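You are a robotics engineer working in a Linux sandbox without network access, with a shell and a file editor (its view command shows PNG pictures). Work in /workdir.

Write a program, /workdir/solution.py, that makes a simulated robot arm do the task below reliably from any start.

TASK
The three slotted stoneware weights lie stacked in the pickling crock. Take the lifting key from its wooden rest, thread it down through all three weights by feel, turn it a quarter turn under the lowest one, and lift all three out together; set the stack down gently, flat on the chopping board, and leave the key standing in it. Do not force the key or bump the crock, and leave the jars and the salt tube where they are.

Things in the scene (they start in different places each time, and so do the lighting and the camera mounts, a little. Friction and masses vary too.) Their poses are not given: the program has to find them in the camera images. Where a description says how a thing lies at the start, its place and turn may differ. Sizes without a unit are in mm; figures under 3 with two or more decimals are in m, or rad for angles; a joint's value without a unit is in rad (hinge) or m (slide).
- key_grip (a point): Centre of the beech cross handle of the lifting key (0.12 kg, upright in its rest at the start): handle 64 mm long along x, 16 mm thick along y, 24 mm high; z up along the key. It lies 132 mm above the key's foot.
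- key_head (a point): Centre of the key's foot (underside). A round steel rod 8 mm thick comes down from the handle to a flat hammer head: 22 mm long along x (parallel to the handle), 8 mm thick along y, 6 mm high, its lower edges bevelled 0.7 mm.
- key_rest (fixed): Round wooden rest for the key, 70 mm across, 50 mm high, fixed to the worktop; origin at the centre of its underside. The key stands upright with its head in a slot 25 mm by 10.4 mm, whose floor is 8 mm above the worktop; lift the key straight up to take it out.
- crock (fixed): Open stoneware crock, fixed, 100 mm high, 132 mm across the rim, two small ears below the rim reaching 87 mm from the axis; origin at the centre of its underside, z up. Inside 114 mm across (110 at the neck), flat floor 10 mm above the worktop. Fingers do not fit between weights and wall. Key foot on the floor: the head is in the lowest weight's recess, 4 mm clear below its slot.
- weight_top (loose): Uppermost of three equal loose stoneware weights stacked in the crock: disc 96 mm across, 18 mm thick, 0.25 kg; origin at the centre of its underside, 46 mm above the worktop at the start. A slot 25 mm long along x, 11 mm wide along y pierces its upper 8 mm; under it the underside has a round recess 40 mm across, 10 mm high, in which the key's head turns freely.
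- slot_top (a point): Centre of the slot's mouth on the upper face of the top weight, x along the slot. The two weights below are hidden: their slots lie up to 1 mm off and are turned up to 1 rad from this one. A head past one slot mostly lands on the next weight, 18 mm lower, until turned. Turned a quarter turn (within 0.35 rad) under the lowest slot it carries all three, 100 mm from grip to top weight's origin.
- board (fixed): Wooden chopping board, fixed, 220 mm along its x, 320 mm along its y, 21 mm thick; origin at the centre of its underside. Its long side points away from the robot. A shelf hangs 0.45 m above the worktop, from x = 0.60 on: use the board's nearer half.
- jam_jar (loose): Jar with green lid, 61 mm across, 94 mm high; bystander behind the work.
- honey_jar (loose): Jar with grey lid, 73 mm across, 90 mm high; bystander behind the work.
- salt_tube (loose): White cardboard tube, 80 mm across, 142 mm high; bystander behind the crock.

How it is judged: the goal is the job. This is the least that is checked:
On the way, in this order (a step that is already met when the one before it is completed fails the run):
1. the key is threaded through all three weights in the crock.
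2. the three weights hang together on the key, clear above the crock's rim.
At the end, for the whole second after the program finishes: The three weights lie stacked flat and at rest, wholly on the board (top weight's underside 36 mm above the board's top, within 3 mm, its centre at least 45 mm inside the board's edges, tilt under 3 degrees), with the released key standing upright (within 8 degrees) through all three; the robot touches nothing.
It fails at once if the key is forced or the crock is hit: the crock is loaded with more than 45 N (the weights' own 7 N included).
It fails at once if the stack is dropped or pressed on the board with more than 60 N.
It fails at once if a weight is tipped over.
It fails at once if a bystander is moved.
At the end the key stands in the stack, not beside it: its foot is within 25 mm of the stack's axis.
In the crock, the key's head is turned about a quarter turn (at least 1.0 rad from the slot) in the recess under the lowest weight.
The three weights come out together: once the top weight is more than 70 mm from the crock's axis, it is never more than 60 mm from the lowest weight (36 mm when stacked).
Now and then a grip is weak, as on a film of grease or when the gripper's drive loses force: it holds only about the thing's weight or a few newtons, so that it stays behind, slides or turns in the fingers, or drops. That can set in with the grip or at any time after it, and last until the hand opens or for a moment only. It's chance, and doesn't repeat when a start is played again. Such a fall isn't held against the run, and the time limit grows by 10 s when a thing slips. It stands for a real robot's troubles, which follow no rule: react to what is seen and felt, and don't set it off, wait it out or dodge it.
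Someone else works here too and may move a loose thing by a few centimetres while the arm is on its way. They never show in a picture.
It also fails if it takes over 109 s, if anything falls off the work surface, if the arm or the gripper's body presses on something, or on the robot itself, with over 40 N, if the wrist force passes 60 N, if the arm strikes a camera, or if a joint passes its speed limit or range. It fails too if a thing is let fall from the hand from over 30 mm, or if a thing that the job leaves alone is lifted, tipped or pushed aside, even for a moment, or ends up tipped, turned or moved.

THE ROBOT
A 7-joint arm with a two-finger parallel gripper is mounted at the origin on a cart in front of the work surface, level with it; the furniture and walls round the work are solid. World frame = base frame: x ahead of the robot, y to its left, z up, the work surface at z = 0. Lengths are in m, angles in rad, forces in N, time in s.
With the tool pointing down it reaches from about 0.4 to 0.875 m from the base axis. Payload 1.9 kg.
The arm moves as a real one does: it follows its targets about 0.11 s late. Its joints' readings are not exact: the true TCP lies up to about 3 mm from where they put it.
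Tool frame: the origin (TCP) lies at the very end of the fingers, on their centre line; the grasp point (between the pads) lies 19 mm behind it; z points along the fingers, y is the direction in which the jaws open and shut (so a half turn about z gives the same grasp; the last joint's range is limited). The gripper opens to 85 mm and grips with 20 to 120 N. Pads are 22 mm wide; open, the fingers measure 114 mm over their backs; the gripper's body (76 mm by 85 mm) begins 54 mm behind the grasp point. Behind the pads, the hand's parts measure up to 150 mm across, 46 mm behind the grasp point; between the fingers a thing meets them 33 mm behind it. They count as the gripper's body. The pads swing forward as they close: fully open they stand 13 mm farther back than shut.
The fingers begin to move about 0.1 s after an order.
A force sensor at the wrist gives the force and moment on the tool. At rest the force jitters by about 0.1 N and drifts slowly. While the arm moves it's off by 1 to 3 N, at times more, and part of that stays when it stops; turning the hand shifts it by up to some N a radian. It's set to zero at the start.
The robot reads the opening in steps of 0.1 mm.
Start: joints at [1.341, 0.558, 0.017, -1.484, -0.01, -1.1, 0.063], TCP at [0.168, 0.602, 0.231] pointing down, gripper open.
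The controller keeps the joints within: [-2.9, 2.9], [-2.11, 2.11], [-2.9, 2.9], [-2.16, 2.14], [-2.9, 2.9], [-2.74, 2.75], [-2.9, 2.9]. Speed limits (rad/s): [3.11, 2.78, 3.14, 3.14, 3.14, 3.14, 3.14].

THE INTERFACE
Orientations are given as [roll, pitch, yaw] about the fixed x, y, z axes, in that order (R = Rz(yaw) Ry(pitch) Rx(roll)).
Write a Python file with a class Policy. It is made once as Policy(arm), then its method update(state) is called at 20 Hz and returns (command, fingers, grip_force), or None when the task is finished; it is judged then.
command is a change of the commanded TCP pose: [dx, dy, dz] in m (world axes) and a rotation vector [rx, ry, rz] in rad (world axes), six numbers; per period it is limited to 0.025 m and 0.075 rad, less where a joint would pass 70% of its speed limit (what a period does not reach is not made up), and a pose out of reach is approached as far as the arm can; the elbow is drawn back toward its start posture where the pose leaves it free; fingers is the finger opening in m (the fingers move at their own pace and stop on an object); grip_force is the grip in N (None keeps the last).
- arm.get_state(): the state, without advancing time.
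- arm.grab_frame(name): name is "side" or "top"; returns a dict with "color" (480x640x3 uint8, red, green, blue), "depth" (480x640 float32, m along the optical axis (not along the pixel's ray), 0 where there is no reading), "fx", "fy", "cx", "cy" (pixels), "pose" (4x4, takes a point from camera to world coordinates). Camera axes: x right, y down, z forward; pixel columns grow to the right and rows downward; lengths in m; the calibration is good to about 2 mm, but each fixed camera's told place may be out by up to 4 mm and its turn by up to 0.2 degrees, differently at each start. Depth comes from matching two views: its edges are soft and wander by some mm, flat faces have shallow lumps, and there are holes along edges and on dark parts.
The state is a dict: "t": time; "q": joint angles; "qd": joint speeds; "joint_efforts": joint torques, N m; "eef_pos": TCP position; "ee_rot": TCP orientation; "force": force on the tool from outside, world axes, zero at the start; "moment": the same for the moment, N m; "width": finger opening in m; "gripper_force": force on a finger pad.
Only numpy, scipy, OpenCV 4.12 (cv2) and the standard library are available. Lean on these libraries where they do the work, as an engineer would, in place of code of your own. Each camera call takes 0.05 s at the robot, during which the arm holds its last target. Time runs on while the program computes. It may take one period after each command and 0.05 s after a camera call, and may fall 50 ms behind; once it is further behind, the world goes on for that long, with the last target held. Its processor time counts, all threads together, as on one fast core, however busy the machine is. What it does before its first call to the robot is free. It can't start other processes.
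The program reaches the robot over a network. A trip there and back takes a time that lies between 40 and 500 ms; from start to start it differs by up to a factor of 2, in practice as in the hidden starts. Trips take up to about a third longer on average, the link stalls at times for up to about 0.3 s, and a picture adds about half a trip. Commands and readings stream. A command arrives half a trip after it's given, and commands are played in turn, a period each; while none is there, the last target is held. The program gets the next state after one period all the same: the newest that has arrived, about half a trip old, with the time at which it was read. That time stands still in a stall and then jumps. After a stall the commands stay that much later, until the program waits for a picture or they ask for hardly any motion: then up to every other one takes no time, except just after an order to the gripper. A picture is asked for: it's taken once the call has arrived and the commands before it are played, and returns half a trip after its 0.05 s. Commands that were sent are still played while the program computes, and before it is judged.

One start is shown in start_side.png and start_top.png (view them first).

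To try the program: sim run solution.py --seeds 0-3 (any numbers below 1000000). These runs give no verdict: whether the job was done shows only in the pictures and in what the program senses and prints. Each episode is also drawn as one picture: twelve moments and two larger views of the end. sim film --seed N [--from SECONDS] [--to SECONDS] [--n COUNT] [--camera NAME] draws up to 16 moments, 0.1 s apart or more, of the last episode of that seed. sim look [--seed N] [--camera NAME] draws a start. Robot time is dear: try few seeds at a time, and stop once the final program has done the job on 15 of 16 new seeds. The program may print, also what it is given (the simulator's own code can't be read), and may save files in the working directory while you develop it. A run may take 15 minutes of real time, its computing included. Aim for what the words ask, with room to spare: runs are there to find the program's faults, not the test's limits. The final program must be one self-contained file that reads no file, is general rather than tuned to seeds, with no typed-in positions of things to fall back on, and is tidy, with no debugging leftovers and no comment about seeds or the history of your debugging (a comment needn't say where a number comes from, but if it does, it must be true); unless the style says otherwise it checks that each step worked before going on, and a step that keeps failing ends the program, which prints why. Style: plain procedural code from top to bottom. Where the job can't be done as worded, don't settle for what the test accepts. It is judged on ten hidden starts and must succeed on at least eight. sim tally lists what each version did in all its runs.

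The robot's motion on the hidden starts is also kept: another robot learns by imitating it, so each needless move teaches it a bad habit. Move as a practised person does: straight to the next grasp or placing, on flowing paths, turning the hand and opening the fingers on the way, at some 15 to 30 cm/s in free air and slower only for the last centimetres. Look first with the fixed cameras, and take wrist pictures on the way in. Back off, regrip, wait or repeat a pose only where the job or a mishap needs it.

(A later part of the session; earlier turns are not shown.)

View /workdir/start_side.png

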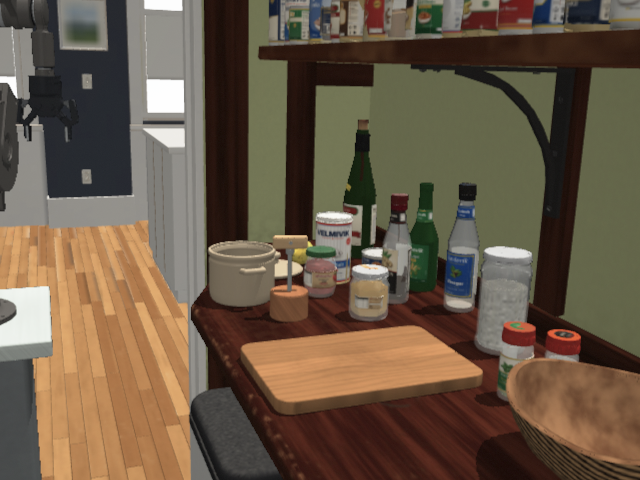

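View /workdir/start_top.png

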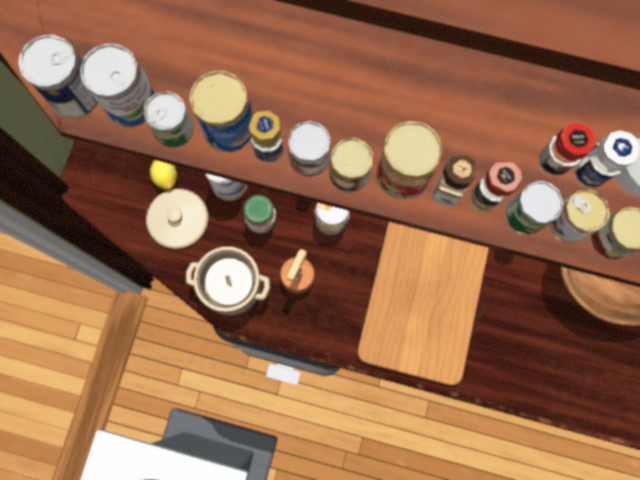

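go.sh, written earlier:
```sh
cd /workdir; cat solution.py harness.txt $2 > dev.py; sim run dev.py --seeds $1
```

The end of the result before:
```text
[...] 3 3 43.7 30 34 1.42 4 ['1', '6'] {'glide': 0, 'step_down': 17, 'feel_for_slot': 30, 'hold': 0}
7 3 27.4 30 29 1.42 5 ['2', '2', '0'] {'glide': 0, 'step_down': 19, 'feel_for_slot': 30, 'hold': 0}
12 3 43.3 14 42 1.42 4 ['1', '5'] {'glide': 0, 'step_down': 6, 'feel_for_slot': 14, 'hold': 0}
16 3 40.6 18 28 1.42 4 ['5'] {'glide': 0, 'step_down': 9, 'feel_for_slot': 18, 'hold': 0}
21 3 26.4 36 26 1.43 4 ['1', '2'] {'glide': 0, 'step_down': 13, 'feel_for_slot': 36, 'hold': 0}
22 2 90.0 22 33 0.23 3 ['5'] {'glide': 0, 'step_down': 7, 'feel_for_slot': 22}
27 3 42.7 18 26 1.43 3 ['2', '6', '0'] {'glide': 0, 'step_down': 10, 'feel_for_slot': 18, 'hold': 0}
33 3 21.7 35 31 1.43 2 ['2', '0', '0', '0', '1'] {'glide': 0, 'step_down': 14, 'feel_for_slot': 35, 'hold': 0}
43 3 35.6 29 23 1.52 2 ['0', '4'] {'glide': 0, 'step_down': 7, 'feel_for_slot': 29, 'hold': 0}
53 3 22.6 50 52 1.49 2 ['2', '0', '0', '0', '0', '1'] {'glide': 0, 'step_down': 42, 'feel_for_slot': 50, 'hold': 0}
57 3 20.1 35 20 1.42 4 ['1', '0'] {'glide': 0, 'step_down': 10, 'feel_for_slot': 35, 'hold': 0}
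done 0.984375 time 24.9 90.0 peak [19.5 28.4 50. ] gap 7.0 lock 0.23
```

```bash
cd /workdir && cat -n solution.py && cat go.sh harness.txt
```

```text
     1	"""Thread the lifting key through three weights and lift them onto the board.
     2	
     3	job(), near the end, gives the order of the work. Every step that moves the arm is
     4	a generator that yields one command per control period; r holds the robot's state.
     5	A pose is [x, y, z, yaw, pitch] of the working point: the grasp point while the
     6	hand is empty, the key's foot while it holds the key.
     7	"""
     8	from types import SimpleNamespace
     9	
    10	import cv2
    11	import numpy as np
    12	from scipy import ndimage, optimize
    13	from scipy.spatial.transform import Rotation
    14	
    15	DT = 0.05
    16	MM = 0.001
    17	
    18	# The things. FACES are the heights on which the key's foot can stand in the crock.
    19	KEY_LENGTH, KEY_WEIGHT = 0.132, 1.2
    20	HANDLE_HALF = (0.032, 0.008)
    21	HANDLE_TOP = 0.012
    22	REST_FLOOR, REST_TOP, REST_PLAY = 0.008, 0.050, 0.0012
    23	WEIGHT_RADIUS = 0.048
    24	FACES = np.array([0.064, 0.046, 0.028, 0.010])
    25	RIM = 0.100
    26	BOARD_TOP, BOARD_SIZE = 0.021, (0.320, 0.220)
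    27	SHELF_X = 0.600
    28	
    29	# The arm's geometry. The wrist housing is a cylinder that sticks out to the left of the hand.
    30	LINKS = np.array([(0, 0, 0.3014), (0, 0.09, 0), (0, 0, 0.5098), (0, -0.0698, 0),
    31	                  (0, 0, 0.3957), (0, -0.054, 0), (0, 0, 0.3224)])
    32	JOINT_AXES = np.array([(0, 0, 1), (0, 1, 0), (0, 0, 1), (0, -1, 0), (0, 0, 1), (0, -1, 0), (0, 0, 1)], float)
    33	GRASP_POINT = np.array([0.0, 0.0, -0.019])
    34	WRIST_ABOVE_GRASP = 0.303
    35	HOUSING_LENGTH, HOUSING_RADIUS = 0.125, 0.038
    36	YAW_LIMIT = 2.7
    37	SENSOR_TO_FOOT = 0.265
    38	
    39	# The arm's behaviour, identified from logged motions.
    40	START_SAG = MM * np.array([0.25, 0.3, 1.0])                          # first target minus first reading
    41	ELBOW_PULL = 0.029 * np.array([0, 1, 1, 1, 1, 1, 0])                 # return to the start posture per period
    42	SERVO_STIFFNESS = np.array([4600, 5600, 4800, 2200, 750, 730, 400])  # N m/rad
    43	STICTION = 0.001 * np.array([2.8, 3.5, 2.2, 5.8, 5.2, 2.7, 1.4])     # servo error that just moves a joint
    44	INTEGRATE_BELOW, INTEGRATE_GAIN = 0.32, 0.18                         # rad/s; share of the error per period
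    45	SIDE_STIFFNESS, DOWN_STIFFNESS = 3300.0, 5500.0                      # N/m at the key's foot
    46	
    47	# The work.
    48	OPENING = 0.045
    49	LIGHT_GRIP, FIRM_GRIP = 35.0, 100.0
    50	CARRY_HEIGHT = 0.122
    51	RUB, TOUCH, PRESS, LOAD = 1.6, 3.0, 8.0, 3.5
    52	CREEP_LEAD, FREE_LEAD = 1.3 * MM, 4 * MM  # how far the target may run ahead of the key on its way down
    53	TURN_SPEED = 0.5
    54	P0 = 6.0
    55	SEARCH_OFFSETS = MM * np.array([(0, 0), (0, 0), (0, 2.2), (0, -2.2), (2.2, 0), (-2.2, 0), (0, 0), (0, 4.5),
    56	                                (0, -4.5), (3, 2.5), (-3, 2.5), (-3, -2.5), (3, -2.5), (0, 0)])
    57	
    58	# Mixes of red, green and blue in which the steel rod is brighter than what lies behind it.
    59	STEEL_ON_WALL, STEEL_ON_CLUTTER = (0.0, -0.7, 1.0), (-1.0, 0.0, 1.0)
    60	
    61	# Where the top pictures are searched: the strip of worktop in front of the robot.
    62	CELL = 0.002
    63	GRID = np.stack(np.meshgrid(np.arange(0.36, 0.72, CELL), np.arange(-0.66, 0.30, CELL), indexing="ij"), -1)
    64	
    65	
    66	class GiveUp(Exception):
    67	    """The job cannot go on; the message says why."""
    68	
    69	
    70	class KeyLost(Exception):
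    71	    """The key is not in the hand, or not where it should be; it has to be looked for."""
    72	
    73	
    74	# ---------------------------------------------------------------- geometry
    75	
    76	def unit(angle):
    77	    return np.array([np.cos(angle), np.sin(angle)])
    78	
    79	
    80	def turn(angle):
    81	    return np.array([unit(angle), unit(angle + np.pi / 2)]).T
    82	
    83	
    84	def fold(angle, about=0.0):
    85	    """The direction of a line, given within a quarter turn of `about`."""
    86	    return about + (angle - about + np.pi / 2) % np.pi - np.pi / 2
    87	
    88	
    89	def hand_rotation(yaw, pitch):
    90	    """Hand pointing down; a positive pitch leans the wrist back along the handle."""
    91	    return Rotation.from_euler("xyz", [np.pi, -pitch, yaw])
    92	
    93	
    94	def twist(tcp, rotation, from_tcp, from_rotation):
    95	    return np.r_[tcp - from_tcp, (rotation * from_rotation.inv()).as_rotvec()]
    96	
    97	
    98	def kinematics(q):
    99	    """TCP position, TCP rotation and Jacobian at the joint angles q."""
   100	    frame, origin, axes, origins = np.eye(3), np.zeros(3), [], []
   101	    for link, axis, angle in zip(LINKS, JOINT_AXES, q):
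   102	        origin = origin + frame @ link
   103	        frame = frame @ cv2.Rodrigues(axis * angle)[0]
   104	        axes.append(frame @ axis)
   105	        origins.append(origin)
   106	    jacobian = np.hstack([np.cross(axes, origin - np.array(origins)), axes]).T
   107	    return origin, Rotation.from_matrix(frame * [-1, -1, 1]), jacobian
   108	
   109	
   110	def clears_shelf(wrist_xy, swivel):
   111	    """Whether the wrist housing stays 10 mm off the shelf when the elbow has swung it by `swivel`."""
   112	    angle = swivel - np.arctan2(wrist_xy[1], wrist_xy[0])
   113	    return wrist_xy[0] + HOUSING_LENGTH * max(np.sin(angle), 0) + HOUSING_RADIUS * np.cos(angle) < SHELF_X - 0.010
   114	
   115	
   116	def pitch_to_clear_shelf(xy, yaw, swivel):
   117	    for pitch in sorted(np.linspace(-0.4, 0.4, 81), key=abs):
   118	        if clears_shelf(xy - WRIST_ABOVE_GRASP * np.sin(pitch) * unit(yaw), swivel):
   119	            return pitch
   120	    raise GiveUp("the key cannot be reached without touching the shelf")
   121	
   122	
   123	# ---------------------------------------------------------------- pictures
   124	
   125	def sample(frame, image, xy, z, order=1):
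   126	    """Values of an image at the world points (xy, z)."""
   127	    points = np.concatenate([xy, np.broadcast_to(z, xy.shape[:-1])[..., None]], -1)
   128	    c = (points - frame["pose"][:3, 3]) @ frame["pose"][:3, :3]
   129	    u = c[..., 0] / c[..., 2] * frame["fx"] + frame["cx"]
   130	    v = c[..., 1] / c[..., 2] * frame["fy"] + frame["cy"]
   131	    return ndimage.map_coordinates(image, [v, u], order=order, mode="nearest")
   132	
   133	
   134	def maximise(score, start, steps):
   135	    steps = np.asarray(steps, float)
   136	    simplex = np.vstack([np.zeros(len(steps)), 1.5 * np.eye(len(steps))])
   137	    best = optimize.minimize(lambda x: -score(start + x * steps), simplex[0], method="Nelder-Mead",
   138	                             options=dict(initial_simplex=simplex, xatol=0.05, fatol=0.05))
   139	    return start + best.x * steps
   140	
   141	
   142	def top_view(frame):
   143	    """Add images of brightness, warmth of colour and height above the worktop to a top frame."""
   144	    depth = frame["depth"]
   145	    v, u = np.indices(depth.shape)
   146	    rays = np.stack([(u - frame["cx"]) / frame["fx"], (v - frame["cy"]) / frame["fy"], np.ones(depth.shape)], -1)
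   147	    height = depth * (rays @ frame["pose"][2, :3]) + frame["pose"][2, 3]
   148	    nearest = ndimage.distance_transform_edt(depth == 0, return_distances=False, return_indices=True)
   149	    height = height[tuple(nearest)]
   150	    worktop = sample(frame, height, GRID, 0.0, 0)
   151	    height -= np.median(worktop[abs(worktop) < 0.012])
   152	    colour = np.float32(frame["color"])
   153	    return dict(frame, height=height, grey=colour.mean(2), warmth=colour[..., 0] - colour[..., 2])
   154	
   155	
   156	def height_band(view, z, below, above):
   157	    """Map over GRID of where a surface is seen at about the height z."""
   158	    seen = sample(view, view["height"], GRID, z, 0)
   159	    return ((seen > z - below) & (seen < z + above)).astype(np.float32)
   160	
   161	
   162	def ring_share(mask, inner, outer):
   163	    n = int(outer / CELL) + 1
   164	    radius = np.hypot(*np.mgrid[-n:n + 1, -n:n + 1]) * CELL
   165	    ring = ((radius >= inner) & (radius <= outer)).astype(np.float32)
   166	    return cv2.filter2D(mask, -1, ring / ring.sum())
   167	
   168	
   169	def peak(score):
   170	    return np.unravel_index(score.argmax(), score.shape)
   171	
   172	
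   173	def fit_outline(view, z, points, normals, start, image="grey"):
   174	    """Fit [x, y] or [x, y, yaw] of an outline that is dark on the side its normals point to."""
   175	    def contrast(pose):
   176	        rotation = turn(pose[2] if len(pose) > 2 else 0.0)
   177	        p, n = points @ rotation.T + pose[:2], normals @ rotation.T * 1.5 * MM
   178	        step = sample(view, view[image], p - n, z) - sample(view, view[image], p + n, z)
   179	        return np.sqrt(np.maximum(step, 0) + 4).mean()
   180	    return maximise(contrast, np.array(start), [MM, MM, 0.03][:len(start)])
   181	
   182	
   183	def circle(radius):
   184	    normals = unit(np.linspace(0, 2 * np.pi, 72, endpoint=False)).T
   185	    return radius * normals, normals
   186	
   187	
   188	def rectangle(half_x, half_y):
   189	    long, short = np.linspace(-0.85, 0.85, 19), np.linspace(-0.5, 0.5, 5)
   190	    sides = [(s * half_x, k * half_y, 0, k) for k in (-1, 1) for s in long]
   191	    sides += [(k * half_x, s * half_y, k, 0) for k in (-1, 1) for s in short]
   192	    return np.hsplit(np.array(sides), 2)
   193	
   194	
   195	def patch(half, step):
   196	    ticks = np.arange(-half, half + step / 2, step)
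   197	    return np.stack(np.meshgrid(ticks, ticks, indexing="ij"), -1)
   198	
   199	
   200	def find_crock(view):
   201	    """Centres of the crock and of the top weight, and the direction of the weight's slot."""
   202	    score = ring_share(height_band(view, FACES[0], 0.008, 0.008), 0.016, 0.040)
   203	    score += ring_share(height_band(view, RIM, 0.015, 0.015), 0.056, 0.064)
   204	    if score.max() < 1.1:
   205	        raise GiveUp("no crock with weights is seen")
   206	    weight = fit_outline(view, FACES[0], *circle(WEIGHT_RADIUS), GRID[peak(score)])
   207	    outer, normals = circle(0.066)
   208	    crock = fit_outline(view, RIM - 0.003, np.vstack([outer, 0.055 * normals]), np.vstack([normals, -normals]), weight)
   209	
   210	    around = patch(0.020, 0.0007)
   211	    yaws = np.arange(-np.pi / 2, np.pi / 2, 0.03)
   212	    match = np.zeros(len(yaws))
   213	    for image, blur, trust in ((view["grey"], MM, 2.0), (view["height"], 3 * MM, 1.0)):
   214	        seen = sample(view, image, weight + around, FACES[0])
   215	        hollow = np.median(seen) - seen
   216	        for i, yaw in enumerate(yaws):
   217	            slot = np.prod(1 / (1 + np.exp(1.7 * (abs(around @ turn(yaw)) - [0.0125, 0.0055]) / blur)), -1)
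   218	            match[i] += trust * (slot * hollow).sum() / (np.linalg.norm(slot) * np.linalg.norm(hollow) + 1e-9)
   219	    return crock, weight, yaws[match.argmax()]
   220	
   221	
   222	def find_handle(view, foot_height, image, region=True):
   223	    """Centre and direction of the handle of a key standing at about foot_height, or None.
   224	
   225	    The beech stands out by its "grey" level over the rest, by its "warmth" over the white weights.
   226	    """
   227	    z = foot_height + KEY_LENGTH + HANDLE_TOP
   228	    tall = height_band(view, z, 0.035, np.inf)
   229	    score = ring_share(height_band(view, z, 0.030, 0.014), 0, 0.020)
   230	    score -= ring_share(tall, 0.025, 0.040) + 3 * ring_share(tall, 0.040, 0.050)
   231	    score *= region
   232	    rough = GRID[peak(score)]
   233	    seen = sample(view, view[image], rough + patch(0.060, MM), z)
   234	    around, shifts = patch(0.040, MM), patch(0.020, MM)
   235	    best, start = 0.0, None
   236	    for yaw in np.arange(-np.pi / 2, np.pi / 2, 0.1):
   237	        outside = (abs(around @ turn(yaw)) - HANDLE_HALF).max(-1)
   238	        bar, border = outside < 0, (outside > 0) & (outside < 0.006)
   239	        match = cv2.matchTemplate(seen, np.float32(bar / bar.sum() - border / border.sum()), cv2.TM_CCORR)
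   240	        if match.max() > best:
   241	            best, start = match.max(), [*(rough + shifts[peak(match)]), yaw]
   242	    if score.max() < 0.12 or best < 20:
   243	        return None
   244	    x, y, yaw = fit_outline(view, z - 2 * MM, *rectangle(*HANDLE_HALF), start, image)
   245	    return np.array([x, y]), fold(yaw)
   246	
   247	
   248	def find_stack(view, ground, near):
   249	    """Centre of a stack of weights that lies flat at the height `ground`, close to `near`, or None."""
   250	    top = ground + FACES[0] - FACES[3]
   251	    score = ring_share(height_band(view, top, 0.009, 0.009), 0.020, 0.042)
   252	    score *= np.linalg.norm(GRID - near, axis=-1) < 0.035
   253	    return fit_outline(view, top, *circle(WEIGHT_RADIUS), GRID[peak(score)]) if score.max() > 0.55 else None
   254	
   255	
   256	def find_board(view):
   257	    """The board's near left corner and the direction of its long side."""
   258	    flat = cv2.blur(height_band(view, BOARD_TOP, 0.010, 0.010), (5, 5)) > 0.5
   259	    labels, _ = ndimage.label(ndimage.binary_opening(flat, np.ones((9, 9))))
   260	    points = GRID[labels == np.bincount(labels.ravel(), labels.ravel() > 0).argmax()]
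   261	    if not 0.03 < len(points) * CELL ** 2 < 0.09:
   262	        raise GiveUp("no chopping board is seen")
   263	    points = points[points[:, 0] < points[:, 0].min() + 0.2]
   264	    yaw = (np.radians(cv2.minAreaRect(np.float32(points))[2]) + np.pi / 4) % (np.pi / 2) - np.pi / 4
   265	    low, high = np.percentile(points @ turn(yaw), [0.5, 99.5], axis=0)
   266	    corner = turn(yaw) @ [low[0], (low[1] + high[1]) / 2 + 0.110]
   267	    along = np.linspace(0.03, 0.19, 17)
   268	    edges = [(0, -s, -1, 0) for s in along] + [(s, 0, 0, 1) for s in along] + [(s, -0.220, 0, -1) for s in along]
   269	    x, y, yaw = fit_outline(view, BOARD_TOP, *np.hsplit(np.array(edges), 2), [*corner, yaw])
   270	    return np.array([x, y]), yaw
   271	
   272	
   273	def across_view(camera_xy, xy):
   274	    """The horizontal direction that runs to the right in the side picture at xy."""
   275	    dx, dy = xy - camera_xy
   276	    return np.arctan2(-dx, dy)
   277	
   278	
   279	def elevation(frame, xy, half_width, bottom, top):
   280	    """The side picture laid on the upright plane through xy: its s and z ticks and its colours."""
   281	    s, z = np.arange(-half_width, half_width + MM / 4, MM / 2), np.arange(bottom, top, MM / 2)
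   282	    ground = xy + s[:, None] * unit(across_view(frame["pose"][:2, 3], xy))
   283	    points = np.broadcast_to(ground, (len(z), len(s), 2))
   284	    colour = [sample(frame, np.float32(frame["color"][..., k]), points, z[:, None]) for k in range(3)]
   285	    return s, z, np.dstack(colour)
   286	
   287	
   288	def see_crock(frame, xy):
   289	    """How far to the right of xy, and how much too high, the side picture shows the crock."""
< truncated lines 290-602 >
...hough the press stays on: then it is sliding down the handle.
   603	    """
   604	    if level not in scene.searches:
   605	        reach = 1.1 if level else 0.25
   606	        ends = sorted([scene.slot_yaw + reach, scene.slot_yaw - reach], key=lambda end: -abs(end - r.pose[3]))
   607	        scene.searches[level] = SimpleNamespace(ends=ends, passes=0, centre=scene.slot)
   608	    search = scene.searches[level]
   609	    axes = turn(across_view(scene.side_camera, scene.weight))
   610	    landing = surface = where(r)[2]
   611	    restate_height(r, surface)
   612	    r.press, pressing = P0, 0.0
   613	    entry, aim, trim = where(r)[:2], r.pose[:2], np.zeros(2)
   614	    while where(r)[2] > surface - 0.5 * MM or push(r) > TOUCH:
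   615	        if surface < landing - 2.5 * MM or weak_drive(r):
   616	            return False
   617	        foot, force = where(r), push(r)
   618	        if force > TOUCH:
   619	            surface, entry = surface + 0.3 * (foot[2] - surface), foot[:2]
   620	        else:
   621	            force -= DOWN_STIFFNESS * max(foot[2] - surface, 0)
   622	        pressing += DT
   623	        if r.fresh and pressing > 0.4:
   624	            r.press = min(r.press + 0.05 * (PRESS - force), 6 * PRESS)
   625	            trim += 0.04 * (aim - foot[:2])
   626	
   627	        end = np.clip(search.ends[search.passes % 2], -YAW_LIMIT, YAW_LIMIT)
   628	        way = np.sign(end - r.pose[3])
   629	        yaw = r.pose[3] + way * TURN_SPEED * DT
   630	        if way * (end - yaw) <= 0:
   631	            search.ends[search.passes % 2] += 0.06 * way
   632	            search.passes += 1
   633	            if search.passes == len(SEARCH_OFFSETS):
   634	                raise GiveUp(f"the key finds no way through weight {level + 1}")
   635	        aim = aim + np.clip(search.centre + axes @ SEARCH_OFFSETS[search.passes] - aim, -0.3 * MM, 0.3 * MM)
   636	        yield from step(r, [*(aim + trim), surface, yaw, 0], touching=True)
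   637	
   638	    r.press -= PRESS
   639	    r.pose[2] -= PRESS / DOWN_STIFFNESS
   640	    scene.slot = entry if search.passes > 1 else (entry + search.centre) / 2
   641	    if level == 0:
   642	        scene.slot_yaw = r.pose[3]
   643	    print("through", level, round(r.state["t"], 1), "tries", search.passes, np.round((entry - search.centre) * 1000, 1), round(r.pose[3], 2), round(scene.face_error * 1000, 1))  # DEV
   644	    return True
   645	
   646	
   647	def see_foot_height(r, scene, guess, xy):
   648	    """Height of the key's foot, from where a side picture shows its handle near xy."""
   649	    frame = yield from picture(r, "side")
   650	    handle = see_handle_height(frame, xy, guess + KEY_LENGTH + scene.side_rise)
   651	    if handle is None:
   652	        raise KeyLost("its handle is not seen at the hand")
   653	    # Seen end-on from a little above, the handle's near end hides the far one and looks lower.
   654	    handle += 4 * MM * np.sin(r.pose[3] - across_view(scene.side_camera, xy)) ** 2
   655	    print("foot seen", round((handle - scene.side_rise - KEY_LENGTH - guess) * 1000, 1), "yaw", round(r.pose[3], 2))  # DEV
   656	    return handle - scene.side_rise - KEY_LENGTH
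   657	
   658	
   659	def has_slid(r, scene):
   660	    """Whether a side picture shows the handle higher or lower in the fingers than it should be."""
   661	    height = where(r)[2]
   662	    return abs((yield from see_foot_height(r, scene, height, r.pose[:2])) - where(r)[2]) > 5 * MM
   663	
   664	
   665	def regrip(r, scene):
   666	    """Let the key stand between the loosened fingers, and take it anew at the right height."""
   667	    print("The grip is not holding: taking the key anew.")
   668	    foot = where(r)
   669	    r.pose[2] = max(r.pose[2], foot[2])
   670	    yield from open_hand(r, 0.024)
   671	    face = FACES[nearest_face((yield from see_foot_height(r, scene, foot[2], foot[:2])))]
   672	    yield from glide(r, ([*r.pose[:2], face + KEY_LENGTH, r.pose[3], 0], 0.05), blend=0.3)
   673	    r.tare, r.grip = r.state["force"][2] - KEY_WEIGHT, FIRM_GRIP
   674	    yield from close_hand(r, np.r_[foot[:2], face])
   675	    scene.face_error, scene.face_doubt = 0.0, MM
   676	
   677	
   678	def thread_key(r, scene):
   679	    """Work the key down until its head is in the recess under the lowest weight."""
   680	    for _ in range(20):
   681	        firm = (yield from sink(r, scene)) and not weak_drive(r)
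   682	        level = nearest_face(where(r)[2])
   683	        off = where(r)[2] - FACES[level]
   684	        if firm and level == 3:
   685	            if off < 5 * MM and not (yield from has_slid(r, scene)):
   686	                return
   687	        elif firm and abs(off) < 5 * MM:
   688	            scene.face_error, scene.face_doubt = off, 0.7 * MM
   689	            if (yield from feel_for_slot(r, scene, level)):
   690	                continue
   691	        yield from regrip(r, scene)
   692	    raise GiveUp("the key does not get down to the crock's floor")
   693	
   694	
   695	# ---------------------------------------------------------------- lifting and setting down
   696	
   697	def lock_key(r, scene):
   698	    """Turn the head a quarter turn under the lowest slot, the way that the last joint has room for."""
   699	    if scene.lock_yaw is None:
   700	        scene.lock_yaw = r.pose[3] + (np.pi / 2 if r.pose[3] < 0.45 else -np.pi / 2)
   701	    height = FACES[3] + scene.face_error + 1.5 * MM
   702	    yield from glide(r, ([*scene.slot, height, scene.lock_yaw, 0], 0.02), blend=0.4)
   703	
   704	
   705	def board_spot(scene):
   706	    """A place near the board's near left corner, as far in as the shelf allows."""
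   707	    for inset in np.linspace(0.076, 0.056, 11):
   708	        spot = scene.board_corner + scene.error + turn(scene.board_yaw) @ [inset, -0.068]
   709	        if clears_shelf(spot, 0.0):
   710	            break
   711	    return spot
   712	
   713	
   714	def carry_stack(r, scene, axis):
   715	    """Lift the weights along `axis` and bring them over the board; False if they do not hang on the key."""
   716	    *xy, start, yaw, _ = r.pose
   717	    spot, high = board_spot(scene), CARRY_HEIGHT + 0.008
   718	    loads = []
   719	
   720	    def amiss():
   721	        if not start + 0.008 < where(r)[2] < RIM or np.linalg.norm(where(r)[:2] - axis) > 0.02:
   722	            return False
   723	        loads.append(-push(r))
   724	        return len(loads) > 2 and not LOAD < np.median(loads[-3:]) < 25
   725	
   726	    return (yield from glide(r, ([*xy, start + 0.008, yaw, 0], 0.02), ([*axis, start + 0.028, yaw, 0], 0.05),
   727	                             ([*axis, high, yaw, 0], 0.11), ([*spot, high - 0.006, yaw, 0], 0.22),
   728	                             ([*spot, BOARD_TOP + 0.030, yaw, 0], 0.15), stop=amiss))
   729	
   730	
   731	def lift_from_crock(r, scene):
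   732	    for _ in range(4):
   733	        yield from thread_key(r, scene)
   734	        yield from lock_key(r, scene)
   735	        if (yield from carry_stack(r, scene, scene.crock + scene.error)):
   736	            return
   737	        print("The weights do not come along.")
   738	        yield from hold(r, 0.5)
   739	        if (yield from has_slid(r, scene)):
   740	            yield from regrip(r, scene)
   741	        else:
   742	            scene.lock_yaw = None
   743	    raise GiveUp("the weights cannot be lifted out")
   744	
   745	
   746	def set_down(r):
   747	    """Lower the stack until the board carries it and the key's foot has touched down inside it."""
   748	    xy, landed = r.pose[:2], None
   749	    for _ in range(200):
   750	        height = where(r)[2]
   751	        if push(r) < -LOAD:
   752	            landed = None
   753	            lowest = np.clip(BOARD_TOP + 0.003, height - 0.010, height - 3 * MM)
   754	        else:
   755	            landed = height if landed is None else landed
   756	            lowest = min(landed - 3.5 * MM, height - CREEP_LEAD)
   757	            restate_height(r, max(r.pose[2], lowest))
   758	            if push(r) > TOUCH or height < min(landed - 0.010, BOARD_TOP - 0.002):
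   759	                r.pose[2] = height + 0.2 * MM
   760	                return
   761	        yield from step_down(r, lowest, 0.025, xy)
   762	    raise GiveUp("the stack does not come to rest on the board")
   763	
   764	
   765	def leave_key(r, scene):
   766	    """Let go, lift the hand clear and check that the key stands upright on the board."""
   767	    foot = r.pose[:2]
   768	    yield from open_hand(r, OPENING)
   769	    yield from glide(r, (r.pose + [0, 0, 0.055, 0, 0], 0.12), blend=0.4)
   770	    frame = yield from picture(r, "side")
   771	    base = BOARD_TOP + scene.side_rise
   772	    rod = see_rod(frame, foot, base + 0.066, base + 0.112, STEEL_ON_CLUTTER)
   773	    print("end", rod)  # DEV
   774	    if rod is None or abs(rod[1]) > 0.12:
   775	        raise KeyLost("it is not seen standing upright in the stack")
   776	
   777	
   778	def look_for_key(r, scene):
   779	    """Swing the open hand out of the top camera's way and find where the key stands now."""
   780	    last = r.pose[:2]
   781	    r.holding, r.fingers, r.press = False, OPENING, 0.0
   782	    set_point(r, GRASP_POINT)
   783	    yaw, high = r.pose[3], max(r.pose[2], 0.26)
   784	    aside = 0.47 * unit(max(np.arctan2(last[1], last[0]), np.arctan2(scene.crock[1], scene.crock[0]) - 0.2) + 0.35)
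   785	    yield from glide(r, ([*last, high, yaw, r.pose[4]], 0.15), ([*aside, high, yaw, 0], 0.25))
   786	    view = top_view((yield from picture(r, "top")))
   787	
   788	    def handle_over(xy, z, reach, image="warmth"):
   789	        return find_handle(view, z, image, np.linalg.norm(GRID - xy, axis=-1) < reach)
   790	
   791	    def found(place, handle, foot, z):
   792	        return SimpleNamespace(place=place, handle=handle[0] + scene.error, yaw=fold(handle[1], np.clip(yaw, -1, 1)),
   793	                               foot=np.r_[foot, z])
   794	
   795	    handle = handle_over(scene.rest, REST_FLOOR, 0.04, "grey")
   796	    if handle and scene.lock_yaw is None:
   797	        scene.error = np.zeros(2)
   798	        return found("rest", handle, scene.rest, REST_FLOOR)
   799	    for face in FACES:
   800	        handle = handle_over(scene.crock, face, 0.04)
   801	        if handle and scene.slot is not None:
   802	            face = FACES[nearest_face((yield from see_foot_height(r, scene, face, handle[0])))]
   803	            scene.face_error, scene.face_doubt = 0.0, 2 * MM
   804	            return found("crock", handle_over(scene.crock, face, 0.04) or handle, scene.slot, face)
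   805	    for ground in (0.0, BOARD_TOP):
   806	        handle = handle_over(last, ground, 0.2)
   807	        stack = handle and find_stack(view, ground, handle[0])
   808	        if stack is not None:
   809	            inside = (stack - scene.board_corner) @ turn(scene.board_yaw) * [1, -1]
   810	            margin = min(*inside, *(BOARD_SIZE - inside))
   811	            done = ground > 0 and margin > WEIGHT_RADIUS + 0.002 and np.linalg.norm(handle[0] - stack) < 0.012
   812	            return found("done" if done else "outside", handle, stack + scene.error, ground)
   813	    raise GiveUp("the key has fallen over and cannot be taken from above")
   814	
   815	
   816	def job(r):
   817	    scene, key = survey(r)
   818	    for _ in range(4):
   819	        try:
   820	            yield from grip_key(r, key)
   821	            if key.place == "rest":
   822	                felt = yield from draw_key(r, scene, key.yaw)
   823	                yield from aim_key(r, scene, key.yaw, felt)
   824	            if key.place != "outside":
   825	                yield from lift_from_crock(r, scene)
   826	            elif not (yield from carry_stack(r, scene, r.pose[:2])):
   827	                raise KeyLost("the weights do not come along")
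   828	            yield from set_down(r)
   829	            yield from leave_key(r, scene)
   830	            return
   831	        except KeyLost as reason:
   832	            print(f"Looking for the key: {reason}.")
   833	        key = yield from look_for_key(r, scene)
   834	        if key.place == "done":
   835	            return
   836	    raise GiveUp("the key keeps getting lost")
   837	
   838	
   839	class Policy:
   840	    def __init__(self, arm):
   841	        state = arm.get_state()
   842	        tcp, rotation = np.array(state["eef_pos"]), Rotation.from_euler("xyz", state["ee_rot"])
   843	        self.robot = SimpleNamespace(
   844	            arm=arm, state=state, fresh=True, tare=0.0, moment_tare=np.zeros(3),
   845	            pose=np.r_[tcp + rotation.apply(GRASP_POINT), state["ee_rot"][2], 0.0], point=GRASP_POINT, lean=0.0,
   846	            fingers=OPENING, grip=LIGHT_GRIP, press=0.0, holding=False,
   847	            wanted=(tcp, rotation), sent=(tcp + START_SAG, rotation), home=np.array(state["q"]),
   848	            targets=np.array(state["q"]), friction=np.zeros(7), integral=np.zeros(7), lead=np.zeros(7))
   849	        self.steps = job(self.robot)
   850	
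   851	    def update(self, state):
   852	        self.robot.fresh = state["t"] > self.robot.state["t"]
   853	        self.robot.state = state
   854	        try:
   855	            return next(self.steps, None)
   856	        except GiveUp as reason:
   857	            print(f"Stopped: {reason}.")
   858	            return None
cd /workdir; cat solution.py harness.txt $2 > dev.py; sim run dev.py --seeds $1

import pickle as _p, time as _t, traceback as _tb
_Base = Policy
class _Arm:
    def __init__(s, arm): s.a=arm; s.pics=[]
    def get_state(s): return s.a.get_state()
    def grab_frame(s, n):
        f=s.a.grab_frame(n); s.pics.append((n,f,s.a.get_state())); return f
class Policy(_Base):
    def __init__(s, arm):
        s.A=_Arm(arm); _Base.__init__(s, s.A); s.log=[]; s.fn='/workdir/data/r%d.pkl'%(_t.time()*1000%1e8); print(s.fn)
        s.fh=open(s.fn,'wb'); s.np=0
    def update(s, st):
        try: out=_Base.update(s, st)
        except Exception: print(_tb.format_exc()); out=None
        r=s.robot; g=s.steps; names=[]
        while g is not None and hasattr(g,'gi_code'): names.append(g.gi_code.co_name); g=g.gi_yieldfrom
        names=[n for n in names[1:] if n!='step']
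        _p.dump(('s','.'.join(n[:7] for n in names[-2:]),dict(st),r.pose.copy(),where(r),r.tare,shelf_gap(r)),s.fh)
        for x in s.A.pics[s.np:]: _p.dump(('p',)+x,s.fh)
        s.np=len(s.A.pics); s.fh.flush()
        return out

def shelf_gap(r):
    q=r.state["q"]; axis=(Rotation.from_euler("ZYZ", q[:3]) * Rotation.from_euler("YZ", [-q[3], q[4]])).apply([0, 1, 0])
    wrist = r.state["eef_pos"] + Rotation.from_euler("xyz", r.state["ee_rot"]).apply([0,0,-.3224])
    return 0.600 - wrist[0] - .125 * max(axis[0], 0) - .038 * np.sqrt(1 - axis[0] ** 2)
```

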